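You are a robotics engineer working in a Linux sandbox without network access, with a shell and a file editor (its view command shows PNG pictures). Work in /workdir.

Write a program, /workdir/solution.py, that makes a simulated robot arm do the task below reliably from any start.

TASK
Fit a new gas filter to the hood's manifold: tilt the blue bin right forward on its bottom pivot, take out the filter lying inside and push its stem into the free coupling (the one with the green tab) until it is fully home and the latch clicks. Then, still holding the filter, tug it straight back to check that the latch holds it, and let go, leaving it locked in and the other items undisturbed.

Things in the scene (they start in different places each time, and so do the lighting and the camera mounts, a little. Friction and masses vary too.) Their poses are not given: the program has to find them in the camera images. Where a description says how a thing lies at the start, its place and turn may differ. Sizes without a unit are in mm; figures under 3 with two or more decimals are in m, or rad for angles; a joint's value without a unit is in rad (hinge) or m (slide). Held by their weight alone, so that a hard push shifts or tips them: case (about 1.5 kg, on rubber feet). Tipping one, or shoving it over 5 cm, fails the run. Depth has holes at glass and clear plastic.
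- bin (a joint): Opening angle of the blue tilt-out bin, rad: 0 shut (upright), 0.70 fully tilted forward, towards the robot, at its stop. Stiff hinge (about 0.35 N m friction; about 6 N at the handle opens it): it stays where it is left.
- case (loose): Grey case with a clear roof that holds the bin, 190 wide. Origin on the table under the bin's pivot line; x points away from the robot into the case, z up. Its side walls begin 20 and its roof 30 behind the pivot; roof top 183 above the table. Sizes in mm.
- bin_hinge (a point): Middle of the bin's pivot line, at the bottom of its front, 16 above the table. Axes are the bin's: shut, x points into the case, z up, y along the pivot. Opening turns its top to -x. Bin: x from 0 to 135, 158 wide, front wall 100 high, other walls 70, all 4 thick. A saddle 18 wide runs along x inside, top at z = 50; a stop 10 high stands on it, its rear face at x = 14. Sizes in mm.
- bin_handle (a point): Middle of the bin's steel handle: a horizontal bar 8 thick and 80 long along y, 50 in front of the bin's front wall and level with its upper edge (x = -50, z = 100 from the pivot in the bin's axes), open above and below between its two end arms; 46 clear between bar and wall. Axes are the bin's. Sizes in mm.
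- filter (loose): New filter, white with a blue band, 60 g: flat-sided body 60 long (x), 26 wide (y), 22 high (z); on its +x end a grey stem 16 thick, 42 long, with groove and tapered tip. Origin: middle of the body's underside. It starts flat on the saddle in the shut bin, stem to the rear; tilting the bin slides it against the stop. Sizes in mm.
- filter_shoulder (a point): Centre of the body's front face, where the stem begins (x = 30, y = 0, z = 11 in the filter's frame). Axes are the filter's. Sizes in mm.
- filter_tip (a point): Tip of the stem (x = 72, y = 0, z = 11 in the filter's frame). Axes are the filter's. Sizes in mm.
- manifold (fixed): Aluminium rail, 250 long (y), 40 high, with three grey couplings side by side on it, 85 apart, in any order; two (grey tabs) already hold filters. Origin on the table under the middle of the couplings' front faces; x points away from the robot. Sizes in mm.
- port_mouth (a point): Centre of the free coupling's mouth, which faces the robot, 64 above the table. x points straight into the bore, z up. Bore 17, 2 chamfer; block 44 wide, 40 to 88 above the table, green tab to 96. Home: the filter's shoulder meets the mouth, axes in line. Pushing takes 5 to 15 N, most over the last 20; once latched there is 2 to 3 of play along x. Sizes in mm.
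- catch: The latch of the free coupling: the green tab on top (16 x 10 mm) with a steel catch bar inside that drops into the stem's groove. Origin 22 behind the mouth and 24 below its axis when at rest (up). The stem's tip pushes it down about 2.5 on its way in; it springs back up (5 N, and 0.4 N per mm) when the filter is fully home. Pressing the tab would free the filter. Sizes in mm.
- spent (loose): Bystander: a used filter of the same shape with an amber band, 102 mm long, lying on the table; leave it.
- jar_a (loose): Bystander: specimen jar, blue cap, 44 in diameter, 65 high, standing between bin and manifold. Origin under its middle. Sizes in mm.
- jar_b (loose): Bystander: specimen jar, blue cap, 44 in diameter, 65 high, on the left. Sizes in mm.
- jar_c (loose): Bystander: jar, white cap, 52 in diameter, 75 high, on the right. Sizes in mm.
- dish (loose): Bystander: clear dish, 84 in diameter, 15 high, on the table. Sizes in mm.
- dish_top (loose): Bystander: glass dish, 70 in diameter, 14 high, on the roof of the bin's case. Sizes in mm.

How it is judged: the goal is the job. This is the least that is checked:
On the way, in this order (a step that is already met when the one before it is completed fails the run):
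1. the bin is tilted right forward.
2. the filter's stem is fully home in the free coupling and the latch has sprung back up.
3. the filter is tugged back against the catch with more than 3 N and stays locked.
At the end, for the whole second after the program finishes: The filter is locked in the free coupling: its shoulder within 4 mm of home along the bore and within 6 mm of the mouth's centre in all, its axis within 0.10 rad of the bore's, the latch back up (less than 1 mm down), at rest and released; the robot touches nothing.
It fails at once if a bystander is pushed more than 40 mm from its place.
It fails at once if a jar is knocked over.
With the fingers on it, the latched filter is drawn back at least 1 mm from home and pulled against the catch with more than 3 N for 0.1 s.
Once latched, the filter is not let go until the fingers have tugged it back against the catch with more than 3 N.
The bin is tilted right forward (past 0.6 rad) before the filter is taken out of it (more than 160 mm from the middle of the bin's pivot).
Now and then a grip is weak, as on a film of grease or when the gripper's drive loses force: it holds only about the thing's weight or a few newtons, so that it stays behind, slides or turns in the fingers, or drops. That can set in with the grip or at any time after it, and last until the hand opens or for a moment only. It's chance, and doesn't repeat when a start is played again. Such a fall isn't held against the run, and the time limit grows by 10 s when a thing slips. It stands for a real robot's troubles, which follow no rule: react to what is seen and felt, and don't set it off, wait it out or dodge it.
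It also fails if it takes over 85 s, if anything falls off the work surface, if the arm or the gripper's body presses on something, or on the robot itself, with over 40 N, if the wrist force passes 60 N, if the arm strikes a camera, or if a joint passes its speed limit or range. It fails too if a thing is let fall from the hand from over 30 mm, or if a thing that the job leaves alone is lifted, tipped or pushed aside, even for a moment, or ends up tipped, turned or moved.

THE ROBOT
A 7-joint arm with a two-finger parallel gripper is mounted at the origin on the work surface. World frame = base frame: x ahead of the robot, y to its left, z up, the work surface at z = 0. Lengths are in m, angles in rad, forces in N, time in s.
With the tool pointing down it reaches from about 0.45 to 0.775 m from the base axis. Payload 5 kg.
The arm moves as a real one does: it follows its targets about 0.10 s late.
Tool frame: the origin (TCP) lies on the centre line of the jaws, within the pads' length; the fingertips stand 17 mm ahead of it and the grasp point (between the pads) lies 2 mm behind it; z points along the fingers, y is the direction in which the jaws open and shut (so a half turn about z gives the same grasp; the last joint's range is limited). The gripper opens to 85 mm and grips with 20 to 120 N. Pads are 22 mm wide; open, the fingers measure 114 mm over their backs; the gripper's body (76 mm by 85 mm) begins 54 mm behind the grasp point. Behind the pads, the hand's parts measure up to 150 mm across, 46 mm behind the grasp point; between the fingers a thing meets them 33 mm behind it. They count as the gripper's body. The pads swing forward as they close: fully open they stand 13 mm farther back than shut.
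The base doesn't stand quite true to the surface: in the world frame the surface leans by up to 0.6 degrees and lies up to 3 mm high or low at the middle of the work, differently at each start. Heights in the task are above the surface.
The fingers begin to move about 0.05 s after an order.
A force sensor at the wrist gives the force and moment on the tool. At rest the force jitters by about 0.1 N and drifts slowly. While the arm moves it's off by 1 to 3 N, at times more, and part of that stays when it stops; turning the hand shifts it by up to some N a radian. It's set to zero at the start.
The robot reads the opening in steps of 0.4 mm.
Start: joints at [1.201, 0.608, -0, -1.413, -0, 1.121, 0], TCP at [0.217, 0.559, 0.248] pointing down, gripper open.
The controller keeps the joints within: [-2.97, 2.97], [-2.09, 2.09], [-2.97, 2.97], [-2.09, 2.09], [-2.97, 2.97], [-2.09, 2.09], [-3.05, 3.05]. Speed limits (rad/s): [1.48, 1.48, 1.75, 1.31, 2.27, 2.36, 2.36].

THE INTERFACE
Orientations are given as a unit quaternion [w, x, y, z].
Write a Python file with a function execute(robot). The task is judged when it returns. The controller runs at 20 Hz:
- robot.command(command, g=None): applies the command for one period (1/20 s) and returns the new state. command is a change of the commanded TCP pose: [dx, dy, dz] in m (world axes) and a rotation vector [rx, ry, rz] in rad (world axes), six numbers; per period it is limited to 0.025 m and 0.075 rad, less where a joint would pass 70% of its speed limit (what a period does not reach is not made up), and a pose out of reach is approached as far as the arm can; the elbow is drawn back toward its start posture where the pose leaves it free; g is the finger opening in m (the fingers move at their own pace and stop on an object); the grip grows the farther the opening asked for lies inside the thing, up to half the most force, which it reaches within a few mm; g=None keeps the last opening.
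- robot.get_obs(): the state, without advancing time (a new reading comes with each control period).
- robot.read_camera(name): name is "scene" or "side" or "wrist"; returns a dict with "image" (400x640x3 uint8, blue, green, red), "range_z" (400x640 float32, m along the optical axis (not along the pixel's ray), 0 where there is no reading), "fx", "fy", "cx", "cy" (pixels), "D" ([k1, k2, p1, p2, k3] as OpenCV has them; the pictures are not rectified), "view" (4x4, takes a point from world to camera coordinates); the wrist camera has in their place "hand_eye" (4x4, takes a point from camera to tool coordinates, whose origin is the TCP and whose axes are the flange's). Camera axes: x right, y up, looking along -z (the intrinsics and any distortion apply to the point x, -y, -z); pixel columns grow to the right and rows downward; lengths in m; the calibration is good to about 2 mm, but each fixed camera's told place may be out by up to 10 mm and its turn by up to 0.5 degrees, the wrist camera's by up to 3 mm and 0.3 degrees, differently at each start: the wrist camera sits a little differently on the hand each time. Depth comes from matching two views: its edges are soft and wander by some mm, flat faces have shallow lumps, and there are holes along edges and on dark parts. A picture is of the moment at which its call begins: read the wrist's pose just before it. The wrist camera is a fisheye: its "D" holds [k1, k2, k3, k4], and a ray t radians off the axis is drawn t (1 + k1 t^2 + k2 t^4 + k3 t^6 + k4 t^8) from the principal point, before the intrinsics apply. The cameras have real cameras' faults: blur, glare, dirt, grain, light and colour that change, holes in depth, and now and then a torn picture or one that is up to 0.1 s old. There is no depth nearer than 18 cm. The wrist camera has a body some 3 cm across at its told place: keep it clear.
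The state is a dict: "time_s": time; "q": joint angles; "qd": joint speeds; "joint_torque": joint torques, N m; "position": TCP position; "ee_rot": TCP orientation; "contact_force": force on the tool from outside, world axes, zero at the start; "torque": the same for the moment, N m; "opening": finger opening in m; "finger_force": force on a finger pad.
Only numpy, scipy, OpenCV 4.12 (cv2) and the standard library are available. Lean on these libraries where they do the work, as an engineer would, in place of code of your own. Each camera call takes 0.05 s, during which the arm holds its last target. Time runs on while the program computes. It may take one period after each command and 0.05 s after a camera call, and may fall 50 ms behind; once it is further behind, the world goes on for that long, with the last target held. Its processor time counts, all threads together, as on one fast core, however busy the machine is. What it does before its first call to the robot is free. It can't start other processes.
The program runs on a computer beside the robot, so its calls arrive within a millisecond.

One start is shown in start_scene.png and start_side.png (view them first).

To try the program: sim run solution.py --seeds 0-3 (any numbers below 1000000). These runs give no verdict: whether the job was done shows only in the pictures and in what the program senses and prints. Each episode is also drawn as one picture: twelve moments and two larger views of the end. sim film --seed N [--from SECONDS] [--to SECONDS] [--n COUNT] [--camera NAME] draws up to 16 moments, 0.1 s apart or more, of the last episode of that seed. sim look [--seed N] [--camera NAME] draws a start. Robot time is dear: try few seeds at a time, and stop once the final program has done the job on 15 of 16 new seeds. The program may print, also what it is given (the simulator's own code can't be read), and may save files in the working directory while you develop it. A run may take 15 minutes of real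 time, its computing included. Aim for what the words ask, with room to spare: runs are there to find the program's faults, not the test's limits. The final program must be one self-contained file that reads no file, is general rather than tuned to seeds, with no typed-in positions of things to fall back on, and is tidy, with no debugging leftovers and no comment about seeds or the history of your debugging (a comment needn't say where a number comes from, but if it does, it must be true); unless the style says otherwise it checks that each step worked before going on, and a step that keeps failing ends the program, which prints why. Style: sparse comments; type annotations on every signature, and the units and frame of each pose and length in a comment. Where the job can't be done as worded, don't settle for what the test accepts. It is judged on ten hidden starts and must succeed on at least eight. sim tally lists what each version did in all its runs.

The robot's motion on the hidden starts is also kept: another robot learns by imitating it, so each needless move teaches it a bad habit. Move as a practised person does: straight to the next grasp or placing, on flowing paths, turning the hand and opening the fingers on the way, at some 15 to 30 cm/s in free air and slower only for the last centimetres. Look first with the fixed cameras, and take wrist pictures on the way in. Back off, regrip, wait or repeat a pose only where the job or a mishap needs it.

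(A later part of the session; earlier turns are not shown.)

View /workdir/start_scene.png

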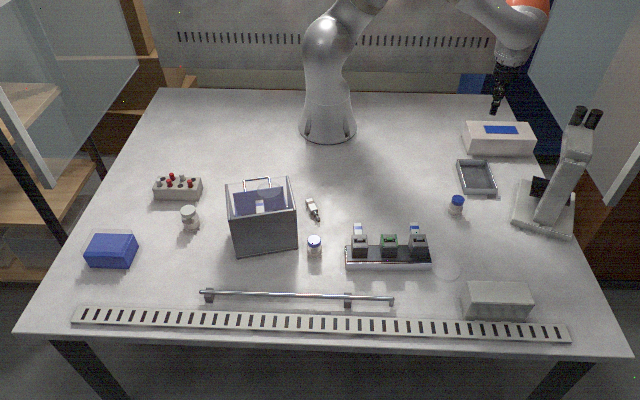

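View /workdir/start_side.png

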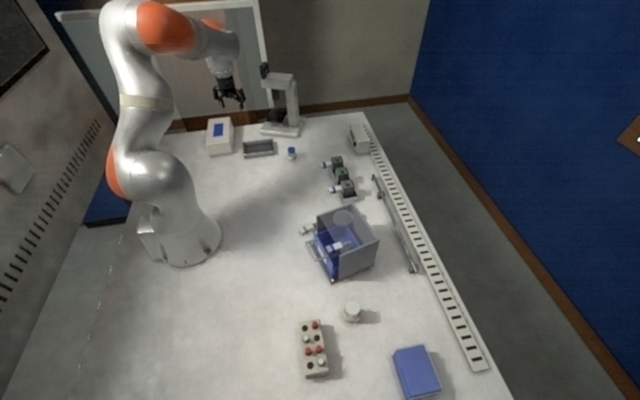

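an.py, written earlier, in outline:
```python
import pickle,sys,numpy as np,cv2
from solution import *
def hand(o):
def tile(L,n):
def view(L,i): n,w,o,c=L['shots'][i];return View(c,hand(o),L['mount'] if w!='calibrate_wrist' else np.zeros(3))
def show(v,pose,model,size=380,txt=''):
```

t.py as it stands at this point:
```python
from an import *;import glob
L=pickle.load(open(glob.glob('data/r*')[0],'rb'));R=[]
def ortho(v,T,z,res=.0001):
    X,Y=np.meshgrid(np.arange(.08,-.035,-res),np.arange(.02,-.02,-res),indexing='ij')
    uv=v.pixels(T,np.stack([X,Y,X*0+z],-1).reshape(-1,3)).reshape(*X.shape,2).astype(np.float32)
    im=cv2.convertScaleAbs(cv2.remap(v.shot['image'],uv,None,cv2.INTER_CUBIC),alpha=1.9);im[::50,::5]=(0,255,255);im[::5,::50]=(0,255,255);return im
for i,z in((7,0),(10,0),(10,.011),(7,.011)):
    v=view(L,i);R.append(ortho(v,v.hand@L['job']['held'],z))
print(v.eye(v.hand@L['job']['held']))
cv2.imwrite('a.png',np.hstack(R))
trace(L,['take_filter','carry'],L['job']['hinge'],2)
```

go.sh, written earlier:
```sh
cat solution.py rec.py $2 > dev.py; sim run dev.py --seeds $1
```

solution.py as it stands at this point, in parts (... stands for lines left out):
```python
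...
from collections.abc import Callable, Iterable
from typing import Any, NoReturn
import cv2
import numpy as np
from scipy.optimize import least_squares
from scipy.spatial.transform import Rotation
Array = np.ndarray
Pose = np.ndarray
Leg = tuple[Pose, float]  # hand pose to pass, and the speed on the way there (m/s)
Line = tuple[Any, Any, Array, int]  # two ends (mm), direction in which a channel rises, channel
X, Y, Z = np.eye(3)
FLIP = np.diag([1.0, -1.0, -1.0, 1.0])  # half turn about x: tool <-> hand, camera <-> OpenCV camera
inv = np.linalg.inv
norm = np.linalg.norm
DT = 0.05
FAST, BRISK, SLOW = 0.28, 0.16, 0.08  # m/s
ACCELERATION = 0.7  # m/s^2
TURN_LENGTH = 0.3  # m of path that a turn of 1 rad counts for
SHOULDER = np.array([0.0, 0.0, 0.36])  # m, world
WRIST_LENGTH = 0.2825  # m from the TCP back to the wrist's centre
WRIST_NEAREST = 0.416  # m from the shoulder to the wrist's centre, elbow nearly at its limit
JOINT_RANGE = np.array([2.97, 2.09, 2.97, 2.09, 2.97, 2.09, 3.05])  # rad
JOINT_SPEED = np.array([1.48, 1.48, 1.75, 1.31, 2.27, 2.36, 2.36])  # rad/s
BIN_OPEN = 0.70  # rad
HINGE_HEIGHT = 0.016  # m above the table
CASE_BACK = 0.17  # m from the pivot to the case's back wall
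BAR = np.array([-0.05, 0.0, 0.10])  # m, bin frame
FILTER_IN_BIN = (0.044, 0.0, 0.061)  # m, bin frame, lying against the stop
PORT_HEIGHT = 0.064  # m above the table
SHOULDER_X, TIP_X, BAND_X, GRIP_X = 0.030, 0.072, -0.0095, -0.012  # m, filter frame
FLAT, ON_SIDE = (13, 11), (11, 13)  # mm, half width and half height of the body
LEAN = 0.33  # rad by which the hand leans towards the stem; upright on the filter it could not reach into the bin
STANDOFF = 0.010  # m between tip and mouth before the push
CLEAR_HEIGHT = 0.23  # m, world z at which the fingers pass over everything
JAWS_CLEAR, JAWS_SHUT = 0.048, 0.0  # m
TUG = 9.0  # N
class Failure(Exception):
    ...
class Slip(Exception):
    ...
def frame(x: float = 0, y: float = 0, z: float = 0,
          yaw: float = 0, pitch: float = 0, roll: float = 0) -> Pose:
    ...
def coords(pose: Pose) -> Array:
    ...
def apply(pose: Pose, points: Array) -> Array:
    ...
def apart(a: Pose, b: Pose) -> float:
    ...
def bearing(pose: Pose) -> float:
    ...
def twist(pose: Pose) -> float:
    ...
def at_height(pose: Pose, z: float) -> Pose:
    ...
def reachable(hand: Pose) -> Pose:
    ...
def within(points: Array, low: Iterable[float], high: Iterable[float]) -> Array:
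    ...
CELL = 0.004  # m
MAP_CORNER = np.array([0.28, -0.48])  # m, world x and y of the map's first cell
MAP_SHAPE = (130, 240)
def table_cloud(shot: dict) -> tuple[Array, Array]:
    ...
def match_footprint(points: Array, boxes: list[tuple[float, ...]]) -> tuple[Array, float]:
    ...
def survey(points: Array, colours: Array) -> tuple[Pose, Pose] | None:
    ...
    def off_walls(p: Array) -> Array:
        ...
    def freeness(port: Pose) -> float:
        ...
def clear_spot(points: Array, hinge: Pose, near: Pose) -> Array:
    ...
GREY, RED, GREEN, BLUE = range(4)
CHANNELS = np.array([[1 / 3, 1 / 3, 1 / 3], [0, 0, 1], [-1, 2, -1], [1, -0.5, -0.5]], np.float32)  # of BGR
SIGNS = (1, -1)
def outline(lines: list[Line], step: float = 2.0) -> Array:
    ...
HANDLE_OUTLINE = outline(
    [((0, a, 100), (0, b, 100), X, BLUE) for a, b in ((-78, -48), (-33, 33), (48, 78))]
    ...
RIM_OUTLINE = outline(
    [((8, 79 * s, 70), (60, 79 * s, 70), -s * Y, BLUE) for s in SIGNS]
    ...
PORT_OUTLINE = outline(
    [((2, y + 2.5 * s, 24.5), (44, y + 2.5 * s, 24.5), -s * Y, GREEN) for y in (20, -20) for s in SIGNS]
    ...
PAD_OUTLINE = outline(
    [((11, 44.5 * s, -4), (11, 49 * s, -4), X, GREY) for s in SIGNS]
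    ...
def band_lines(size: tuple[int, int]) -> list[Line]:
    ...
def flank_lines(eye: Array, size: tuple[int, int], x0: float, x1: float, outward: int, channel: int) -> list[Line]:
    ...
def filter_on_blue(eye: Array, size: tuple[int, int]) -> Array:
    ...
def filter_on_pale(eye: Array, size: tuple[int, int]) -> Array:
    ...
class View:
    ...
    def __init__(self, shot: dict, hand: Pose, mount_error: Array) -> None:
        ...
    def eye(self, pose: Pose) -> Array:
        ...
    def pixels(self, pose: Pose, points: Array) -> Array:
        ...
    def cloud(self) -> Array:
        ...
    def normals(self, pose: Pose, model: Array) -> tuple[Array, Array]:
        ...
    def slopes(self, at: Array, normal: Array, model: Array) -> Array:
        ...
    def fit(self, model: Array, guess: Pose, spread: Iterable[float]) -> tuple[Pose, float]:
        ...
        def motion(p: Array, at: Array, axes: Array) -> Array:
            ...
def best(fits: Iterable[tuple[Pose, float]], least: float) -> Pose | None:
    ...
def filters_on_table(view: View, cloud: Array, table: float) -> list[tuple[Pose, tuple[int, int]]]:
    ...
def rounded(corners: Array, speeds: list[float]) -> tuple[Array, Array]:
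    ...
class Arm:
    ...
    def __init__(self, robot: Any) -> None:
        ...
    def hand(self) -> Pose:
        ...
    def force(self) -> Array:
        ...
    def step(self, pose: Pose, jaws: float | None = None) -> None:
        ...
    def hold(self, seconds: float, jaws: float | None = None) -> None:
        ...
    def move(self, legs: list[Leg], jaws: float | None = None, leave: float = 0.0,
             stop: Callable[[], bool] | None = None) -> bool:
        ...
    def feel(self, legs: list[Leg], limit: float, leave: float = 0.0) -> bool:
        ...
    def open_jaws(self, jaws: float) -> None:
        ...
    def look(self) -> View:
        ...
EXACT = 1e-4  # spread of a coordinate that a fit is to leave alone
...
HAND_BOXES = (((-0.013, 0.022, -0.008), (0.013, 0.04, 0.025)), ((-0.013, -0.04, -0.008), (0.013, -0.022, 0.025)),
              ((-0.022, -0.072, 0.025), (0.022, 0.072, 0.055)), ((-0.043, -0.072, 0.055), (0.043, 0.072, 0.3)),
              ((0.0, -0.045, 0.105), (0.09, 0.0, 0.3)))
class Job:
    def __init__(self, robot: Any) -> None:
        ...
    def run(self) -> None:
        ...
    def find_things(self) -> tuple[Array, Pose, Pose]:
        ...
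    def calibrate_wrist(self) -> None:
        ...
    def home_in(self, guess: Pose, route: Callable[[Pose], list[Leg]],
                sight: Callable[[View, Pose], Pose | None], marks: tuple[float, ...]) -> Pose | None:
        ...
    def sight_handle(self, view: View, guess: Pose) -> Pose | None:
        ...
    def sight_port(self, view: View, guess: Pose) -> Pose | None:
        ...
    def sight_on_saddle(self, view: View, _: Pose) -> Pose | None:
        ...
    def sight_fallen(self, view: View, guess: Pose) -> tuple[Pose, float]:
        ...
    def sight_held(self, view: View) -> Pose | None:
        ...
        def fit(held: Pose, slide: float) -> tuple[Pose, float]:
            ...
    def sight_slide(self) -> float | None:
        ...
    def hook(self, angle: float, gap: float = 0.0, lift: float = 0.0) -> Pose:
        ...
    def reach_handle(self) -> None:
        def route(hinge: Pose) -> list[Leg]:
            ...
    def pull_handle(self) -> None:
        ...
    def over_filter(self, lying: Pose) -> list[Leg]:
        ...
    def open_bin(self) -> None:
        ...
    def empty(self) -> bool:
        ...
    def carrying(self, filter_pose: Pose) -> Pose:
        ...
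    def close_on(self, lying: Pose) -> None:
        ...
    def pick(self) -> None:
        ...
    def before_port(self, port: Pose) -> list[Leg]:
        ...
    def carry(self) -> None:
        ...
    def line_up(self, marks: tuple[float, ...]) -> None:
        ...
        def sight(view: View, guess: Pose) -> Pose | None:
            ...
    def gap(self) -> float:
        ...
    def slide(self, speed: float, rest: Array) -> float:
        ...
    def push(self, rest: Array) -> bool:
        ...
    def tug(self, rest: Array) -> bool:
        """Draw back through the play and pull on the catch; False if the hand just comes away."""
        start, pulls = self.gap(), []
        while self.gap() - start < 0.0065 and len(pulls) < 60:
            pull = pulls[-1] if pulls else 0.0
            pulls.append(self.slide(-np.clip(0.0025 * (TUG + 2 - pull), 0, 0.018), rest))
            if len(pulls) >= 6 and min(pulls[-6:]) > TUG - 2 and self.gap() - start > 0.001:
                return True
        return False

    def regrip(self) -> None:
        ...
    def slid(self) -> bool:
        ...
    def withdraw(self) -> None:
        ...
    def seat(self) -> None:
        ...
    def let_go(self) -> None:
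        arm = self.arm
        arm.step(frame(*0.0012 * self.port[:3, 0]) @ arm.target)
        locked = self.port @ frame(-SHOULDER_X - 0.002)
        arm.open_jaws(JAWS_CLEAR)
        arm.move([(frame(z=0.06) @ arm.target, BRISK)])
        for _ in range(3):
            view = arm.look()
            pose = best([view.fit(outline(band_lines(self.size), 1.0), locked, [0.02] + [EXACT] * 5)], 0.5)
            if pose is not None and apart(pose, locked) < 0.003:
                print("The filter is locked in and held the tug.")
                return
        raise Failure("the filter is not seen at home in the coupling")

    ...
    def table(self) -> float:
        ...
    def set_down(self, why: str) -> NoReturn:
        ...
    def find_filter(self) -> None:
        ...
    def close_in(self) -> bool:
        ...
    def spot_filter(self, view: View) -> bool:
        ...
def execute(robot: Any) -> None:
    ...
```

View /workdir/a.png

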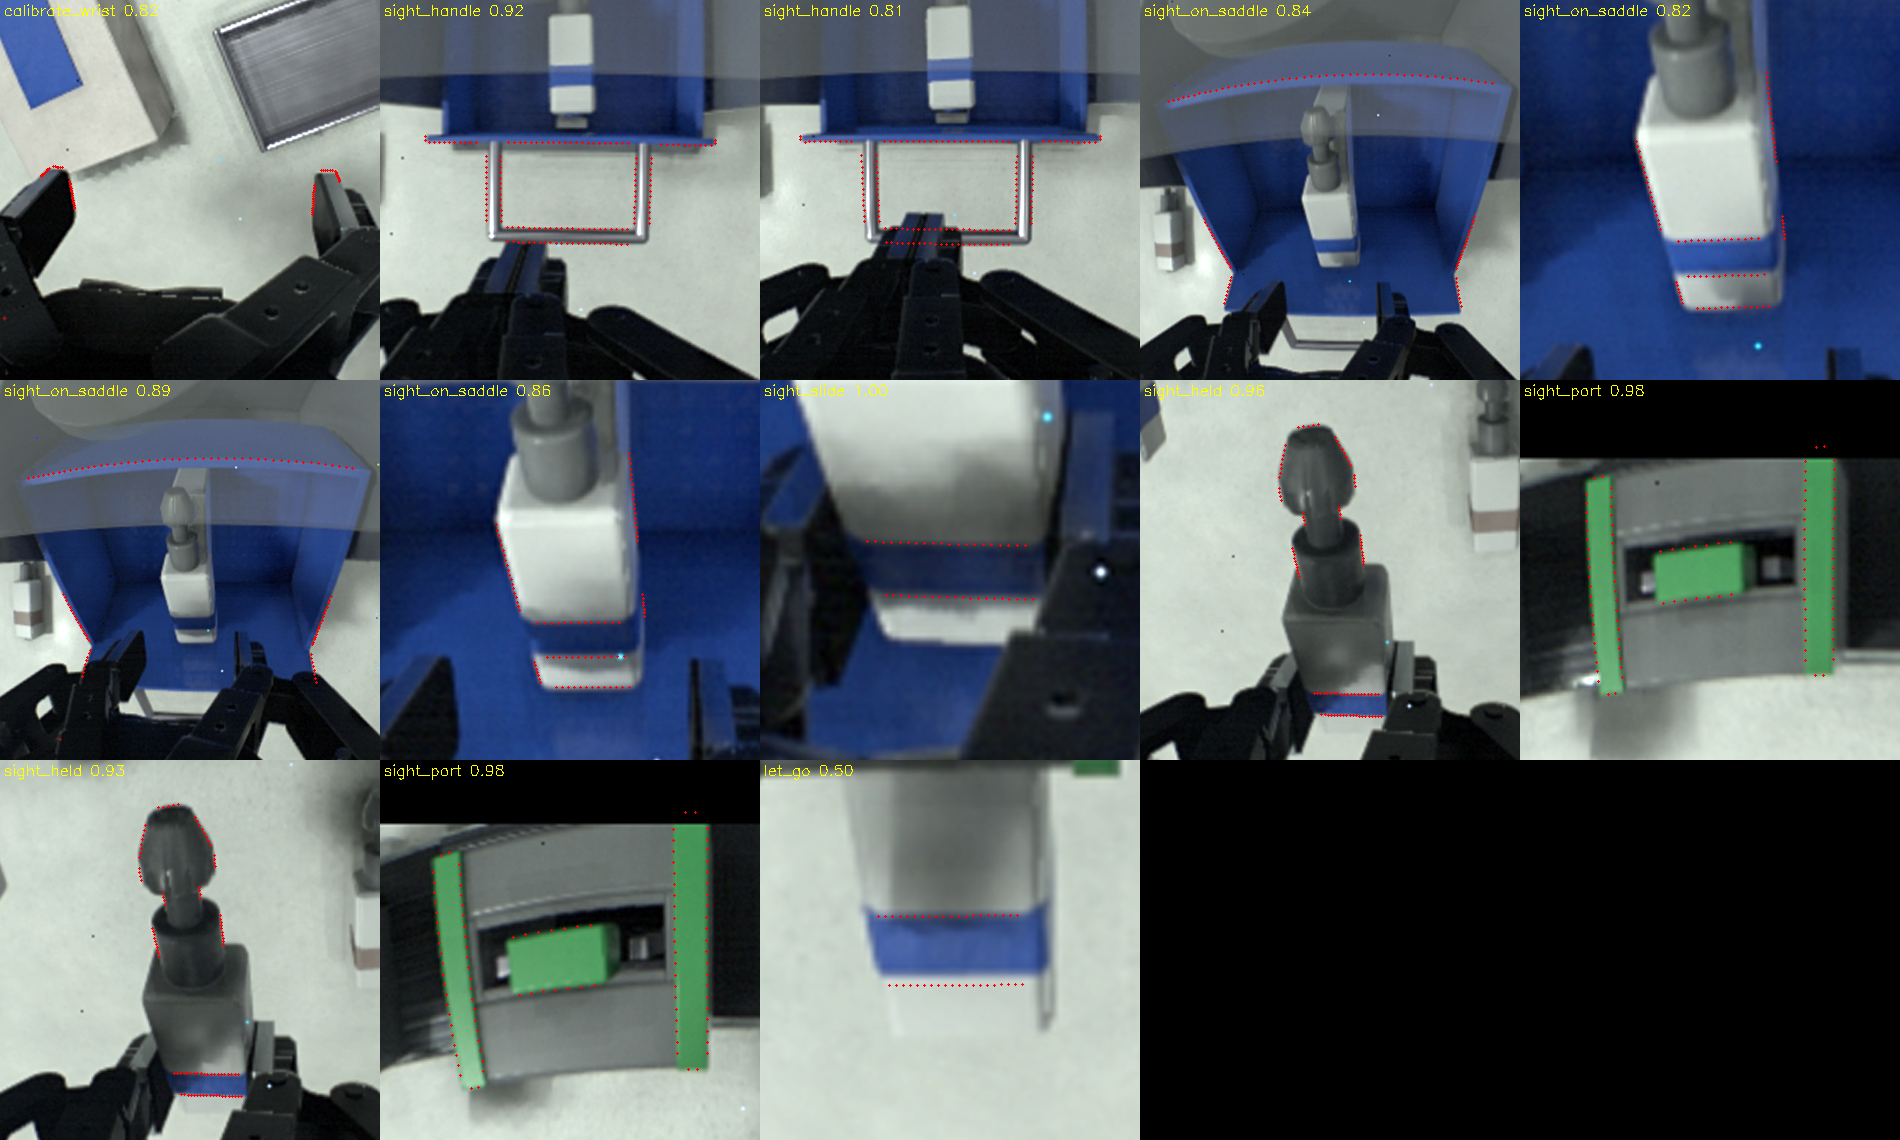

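```bash
cd /workdir; cat > t.py <<'E'
from an import *;import glob,os
fs=sorted(glob.glob('data/r*'),key=os.path.getmtime);R=[]
for f in fs:
    L=pickle.load(open(f,'rb'));v=view(L,len(L['shots'])-1)
    X,Y=np.meshgrid(np.arange(.05,-.075,-.0002),np.arange(.11,-.11,-.0002),indexing='ij')
    uv=v.pixels(L['job']['port'],np.stack([X,Y,X*0+.011],-1).reshape(-1,3)).reshape(*X.shape,2).astype(np.float32)
    im=cv2.convertScaleAbs(cv2.remap(v.shot['image'],uv,None,cv2.INTER_CUBIC),alpha=1.5);im[::50,::5]=(0,255,255);im[::5,::50]=(0,255,255);R.append(im)
cv2.imwrite('a.png',np.vstack(R))
print(np.max([abs(s[3]['qd'])/JOINT_SPEED for s in L['steps']],0)*100,[(s[0],s[3]['time_s']) for s in L['steps'] if (abs(s[3]['qd'])/JOINT_SPEED).max()>.58]);print(np.min([s[3]['q'][3] for s in L['steps']])*1000)
trace(L,['let_go'],L['job']['port'])
E
python3 t.py; sim film --seed 5 --from 13 --to 15.6 --n 6 --camera side
```

View /workdir/a.png

View /workdir/pics/film_12_5.png

```text
[37.3 40.3 15.6 64.7 12.6 30.5 26.4] [('carry', 9.9), ('carry', 9.95), ('carry', 10.0), ('carry', 10.2), ('carry', 10.25)]
-2078.344208200061
let_go 13.60 [-44.1  -0.    5.3   0.1 506.    0.8] lag [-0.4 -0.  -0. ] F [20.1  0.8 -2.6] M [  16.3 -431.8   -6.1] 24.8 61
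let_go 13.65 [-43.9  -0.    5.3   0.2 506.7   0.7] lag [-0.6 -0.  -0. ] F [14.4  0.5 -1.6] M [  12.6 -315.4   -5.8] 24.8 61
let_go 13.70 [-44.3  -0.1   5.3   0.3 509.3   0.2] lag [-0.2  0.  -0.1] F [ 1.1 -0.1 -0.6] M [ -1.2 -60.3  -2.4] 30.8 0
let_go 13.75 [-44.5  -0.1   5.3   0.5 510.4   0. ] lag [0.  0.  1.7] F [ 1.1 -0.3 -1. ] M [ -3.5 -61.3  -2.8] 38.4 0
let_go 13.80 [-44.6  -0.1   6.    0.5 510.7  -0.1] lag [0.1 0.  4.5] F [ 1.  -0.1 -1.6] M [ -1.5 -62.8  -3.9] 45.9 0
let_go 13.85 [-44.6  -0.1   8.1   0.4 510.9  -0.1] lag [0.1 0.  7.7] F [ 0.8 -0.3 -1.5] M [ -2.3 -64.9  -3. ] 47.8 0
let_go 13.90 [-44.7  -0.1  11.8   0.4 511.   -0.2] lag [ 0.1  0.1 11. ] F [ 1.   0.2 -1.9] M [ -2.3 -62.   -2. ] 48.1 0
let_go 13.95 [-44.7  -0.1  17.2   0.4 511.1  -0.2] lag [ 0.1  0.  12.7] F [ 1.2 -0.  -1.3] M [ -2.6 -60.4  -2.7] 48.1 0
let_go 14.00 [-44.6  -0.1  23.7   0.4 510.9  -0.1] lag [ 0.1  0.  13.4] F [ 1.1  0.1 -0.3] M [  0.8 -59.   -3.3] 48.1 0
let_go 14.05 [-44.5  -0.   30.7   0.5 510.8  -0.1] lag [ 0.   0.  13.7] F [ 1.  -0.4 -1.1] M [ -2.5 -60.5  -2.5] 48.1 0
let_go 14.10 [-44.5  -0.   37.8   0.5 510.7  -0. ] lag [-0.  -0.  13.9] F [-0.1  0.5 -0.3] M [ -0.8 -59.4  -3.9] 48.1 0
let_go 14.15 [-44.5  -0.   45.1   0.5 510.6   0. ] lag [-0.  -0.  12.6] F [ 0.1 -0.2  0.7] M [ -1.6 -59.6  -2.4] 48.1 0
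let_go 14.20 [-44.4  -0.   51.8   0.5 510.5   0.1] lag [-0.1 -0.  10.2] F [0.9 0.5 0.7] M [ -2.6 -57.2  -2.8] 48.1 0
let_go 14.25 [-44.4  -0.   57.4   0.6 510.3   0.1] lag [-0.1 -0.   7.1] F [1.6 0.1 0.7] M [ -1.5 -56.4  -1.6] 48.1 0
let_go 14.30 [-44.4   0.   61.5   0.6 510.1   0.2] lag [-0.2 -0.   3.8] F [1.2 0.1 1. ] M [ -2.2 -58.   -2.8] 48.1 0
picture: /workdir/pics/part_0_5.png
```

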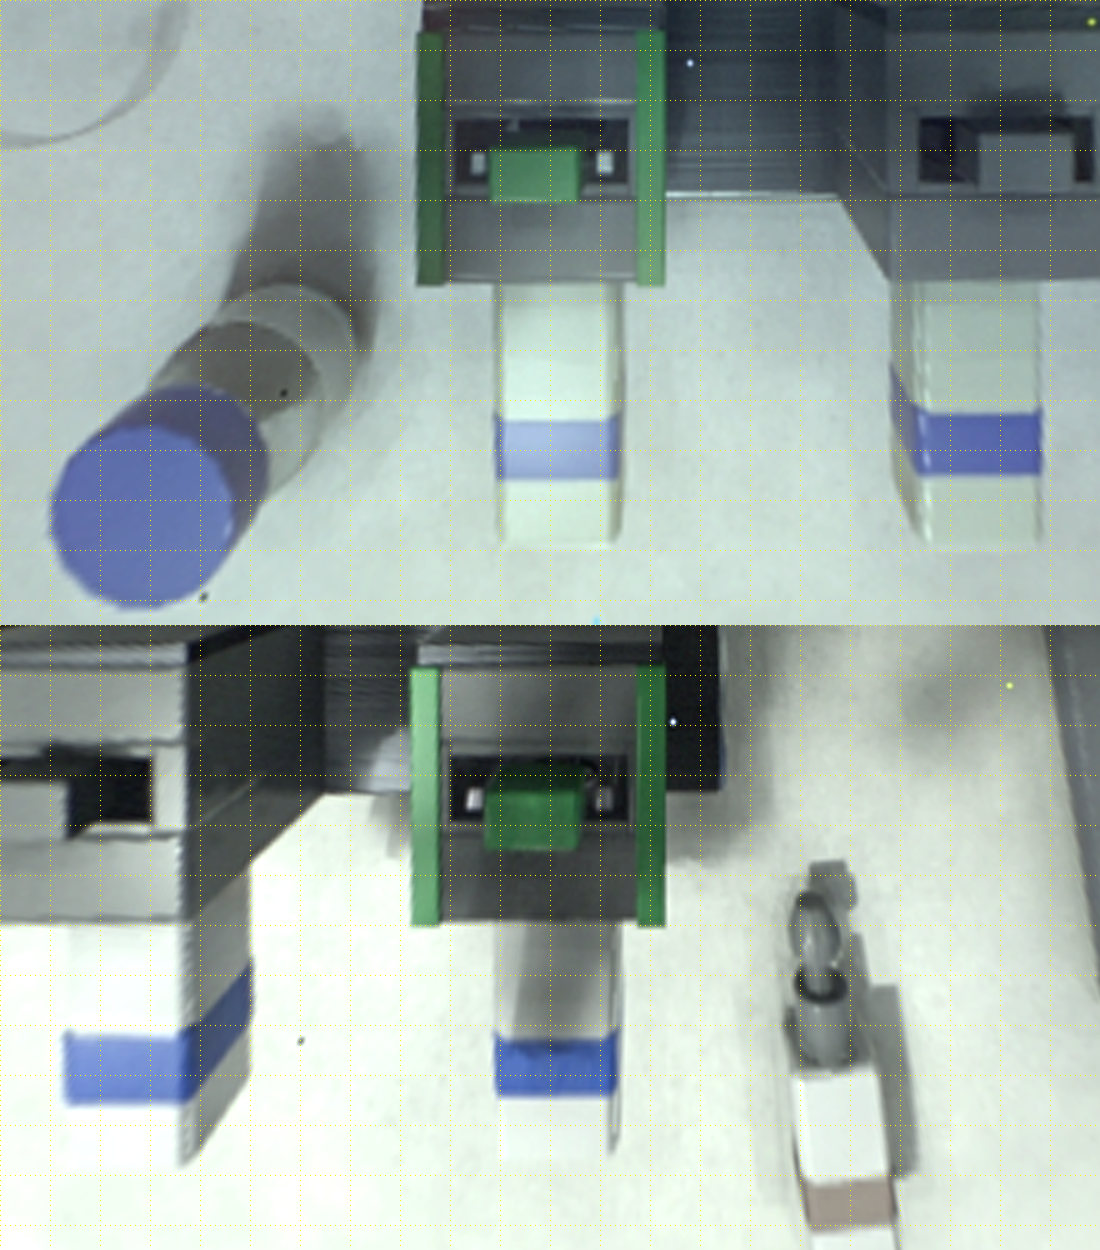

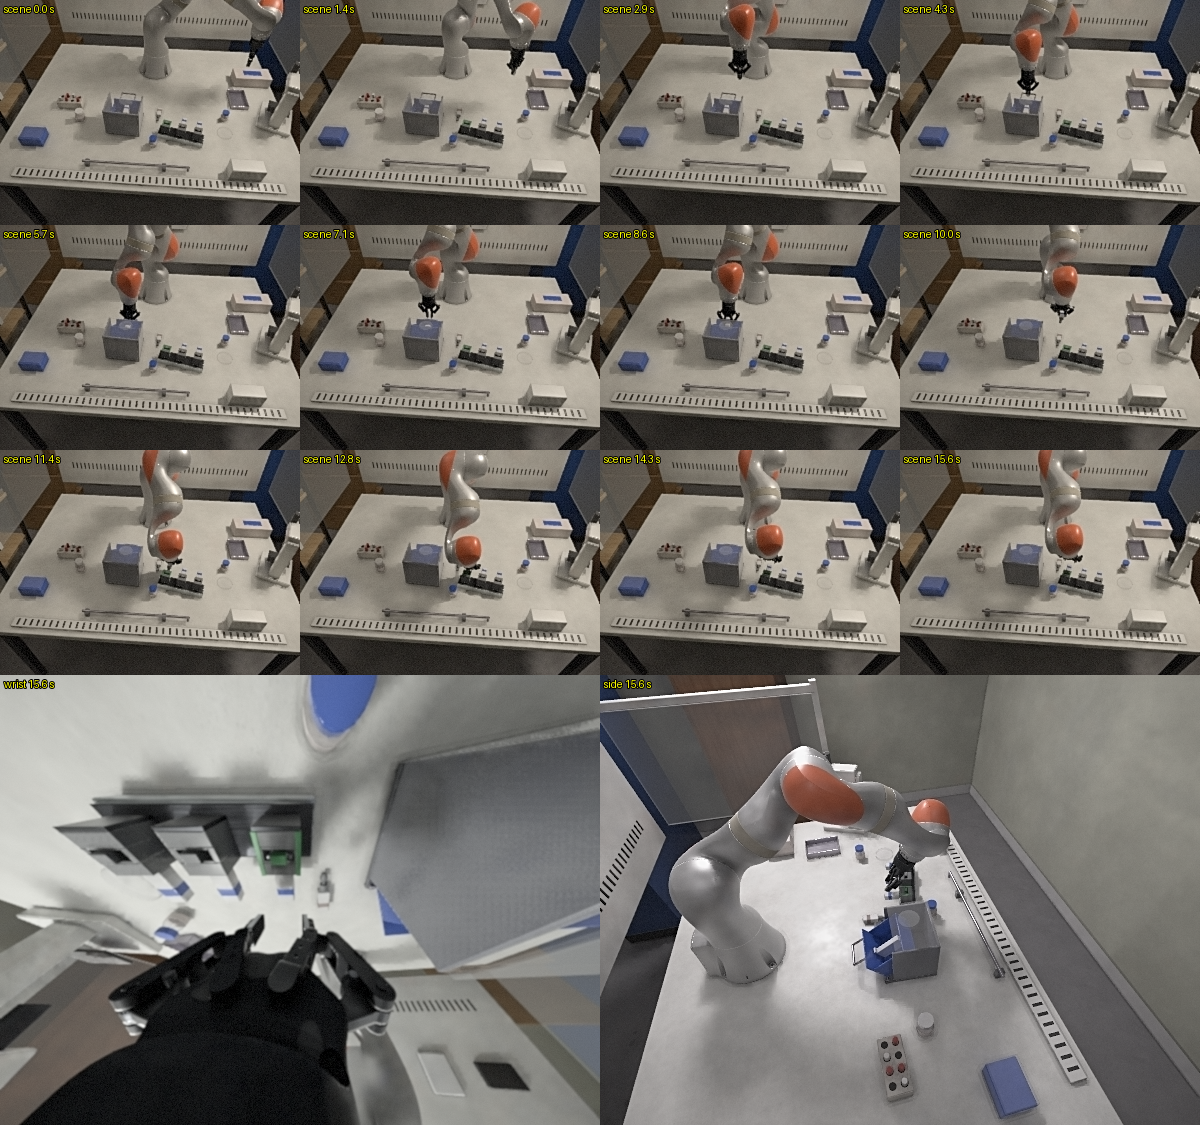

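```bash
cd /workdir; python3 - <<'E'
s=open('solution.py').read()
def rep(a,b):
    global s
    assert s.count(a)==1,a
    s=s.replace(a,b)
rep("-np.clip(0.0025 * (TUG + 2 - pull), 0, 0.018)","-np.clip(0.0015 * (TUG + 1 - pull), -0.002, 0.014)")
rep('''        arm.step(frame(*0.0012 * self.port[:3, 0]) @ arm.target)
        locked = self.port @ frame(-SHOULDER_X - 0.002)
''','''        arm.move([(frame(*0.0035 * self.port[:3, 0]) @ arm.target, 0.025)])
        locked = self.port @ frame(-SHOULDER_X - 0.001)
''')
open('solution.py','w').write(s)
E
cat > h_side.py <<'E'
_lg=Job.let_go
def _l(s):
    try:_lg(s)
    finally:
        for y in(.09,-.06):
            s.arm.move([(s.port@frame(-.10,y,.07),.15)]);s.arm.hold(.3);s.arm.look()
Job.let_go=_l
E
sh go.sh 4 h_side.py; cat > t.py <<'E'
from an import *;import glob,os
fs=sorted(glob.glob('data/r*'),key=os.path.getmtime);R=[]
L=pickle.load(open(fs[-1],'rb'));P=L['job']['port']
for i in(-3,-2,-1):
    v=view(L,len(L['shots'])+i)
    X,Y=np.meshgrid(np.arange(.01,-.075,-.00015),np.arange(.11,-.11,-.00015),indexing='ij')
    uv=v.pixels(P,np.stack([X,Y,X*0+.011],-1).reshape(-1,3)).reshape(*X.shape,2).astype(np.float32)
    im=cv2.convertScaleAbs(cv2.remap(v.shot['image'],uv,None,cv2.INTER_CUBIC),alpha=1.3);im[::50,::5]=(0,255,255);im[::5,::50]=(0,255,255);R.append(im);print(v.eye(P)*1000)
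cv2.imwrite('a.png',np.vstack(R))
trace(L,['let_go'],L['job']['port'])
E
python3 t.py | head -14
```

View /workdir/a.png

```text
seed 4: ran (17.75 s, 0.05 s of it while the program computed)
  peaks (forces smoothed over 0.04 s; joint_speed as a share of its limit): {'wrist_N': 15.83, 'joint_speed': 0.58}
  printed:
    The filter is locked in and held the tug.
    data/r21776891_1218.pkl
seed 4 drawn, picture: /workdir/pics/film_13_4.png
1 run
[ 68.1 -22.6 158.3]
[-28.5  67.5 197.5]
[-28.5 -82.5 197.5]
let_go 12.65 [-44.4  -0.2   5.7   0.3 335.8  -0.2] lag [ 0.1  0.  -0.2] F [11.4  0.4 -1.2] M [  -8.1 -262.7   -0.2] 24.8 60
let_go 12.70 [-44.1  -0.2   5.7   0.3 336.5  -0.2] lag [ 0.8  0.  -0.1] F [5.9 0.4 0.1] M [  -7.5 -157.1   -1.5] 24.8 60
let_go 12.75 [-43.7  -0.1   5.7   0.3 337.8  -0.1] lag [ 1.4  0.  -0.1] F [ 0.2  0.7 -0.1] M [  2.2 -46.9   0.7] 24.8 60
let_go 12.80 [-43.1  -0.1   5.6   0.3 338.6  -0. ] lag [ 1.3  0.  -0. ] F [ 0.2  0.5 -0.6] M [  1.6 -39.2   0. ] 24.8 60
let_go 12.85 [-42.4  -0.1   5.6   0.3 338.7   0. ] lag [ 0.6 -0.   0. ] F [ 0.4  0.7 -0.4] M [  0.9 -41.4  -0.9] 24.8 60
let_go 12.90 [-42.   -0.1   5.6   0.3 338.7   0. ] lag [ 0.2 -0.   0. ] F [0.4 0.7 0.2] M [  2.7 -36.7  -0.7] 30.8 0
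let_go 12.95 [-41.9  -0.1   5.6   0.3 338.8   0. ] lag [ 0.1 -0.   1.7] F [ 0.1  0.6 -0.5] M [  1.  -37.6  -0.5] 38.4 0
let_go 13.00 [-41.9  -0.1   6.3   0.3 339.    0. ] lag [ 0.1 -0.   4.5] F [ 0.3  0.8 -1. ] M [  2.2 -39.8  -0.5] 45.9 0
let_go 13.05 [-41.9  -0.1   8.4   0.3 339.2   0. ] lag [ 0.1 -0.   7.7] F [-0.1  0.8 -1. ] M [  2.8 -37.3  -0.7] 47.8 0
let_go 13.10 [-42.   -0.1  12.1   0.3 339.3   0. ] lag [ 0.2 -0.  11. ] F [ 0.1  1.  -1.6] M [  1.2 -39.9   0.5] 48.1 0
let_go 13.15 [-42.   -0.1  17.5   0.3 339.3   0. ] lag [ 0.2 -0.  12.7] F [ 0.2  0.4 -1.4] M [  3.  -37.8  -2.8] 48.1 0
```

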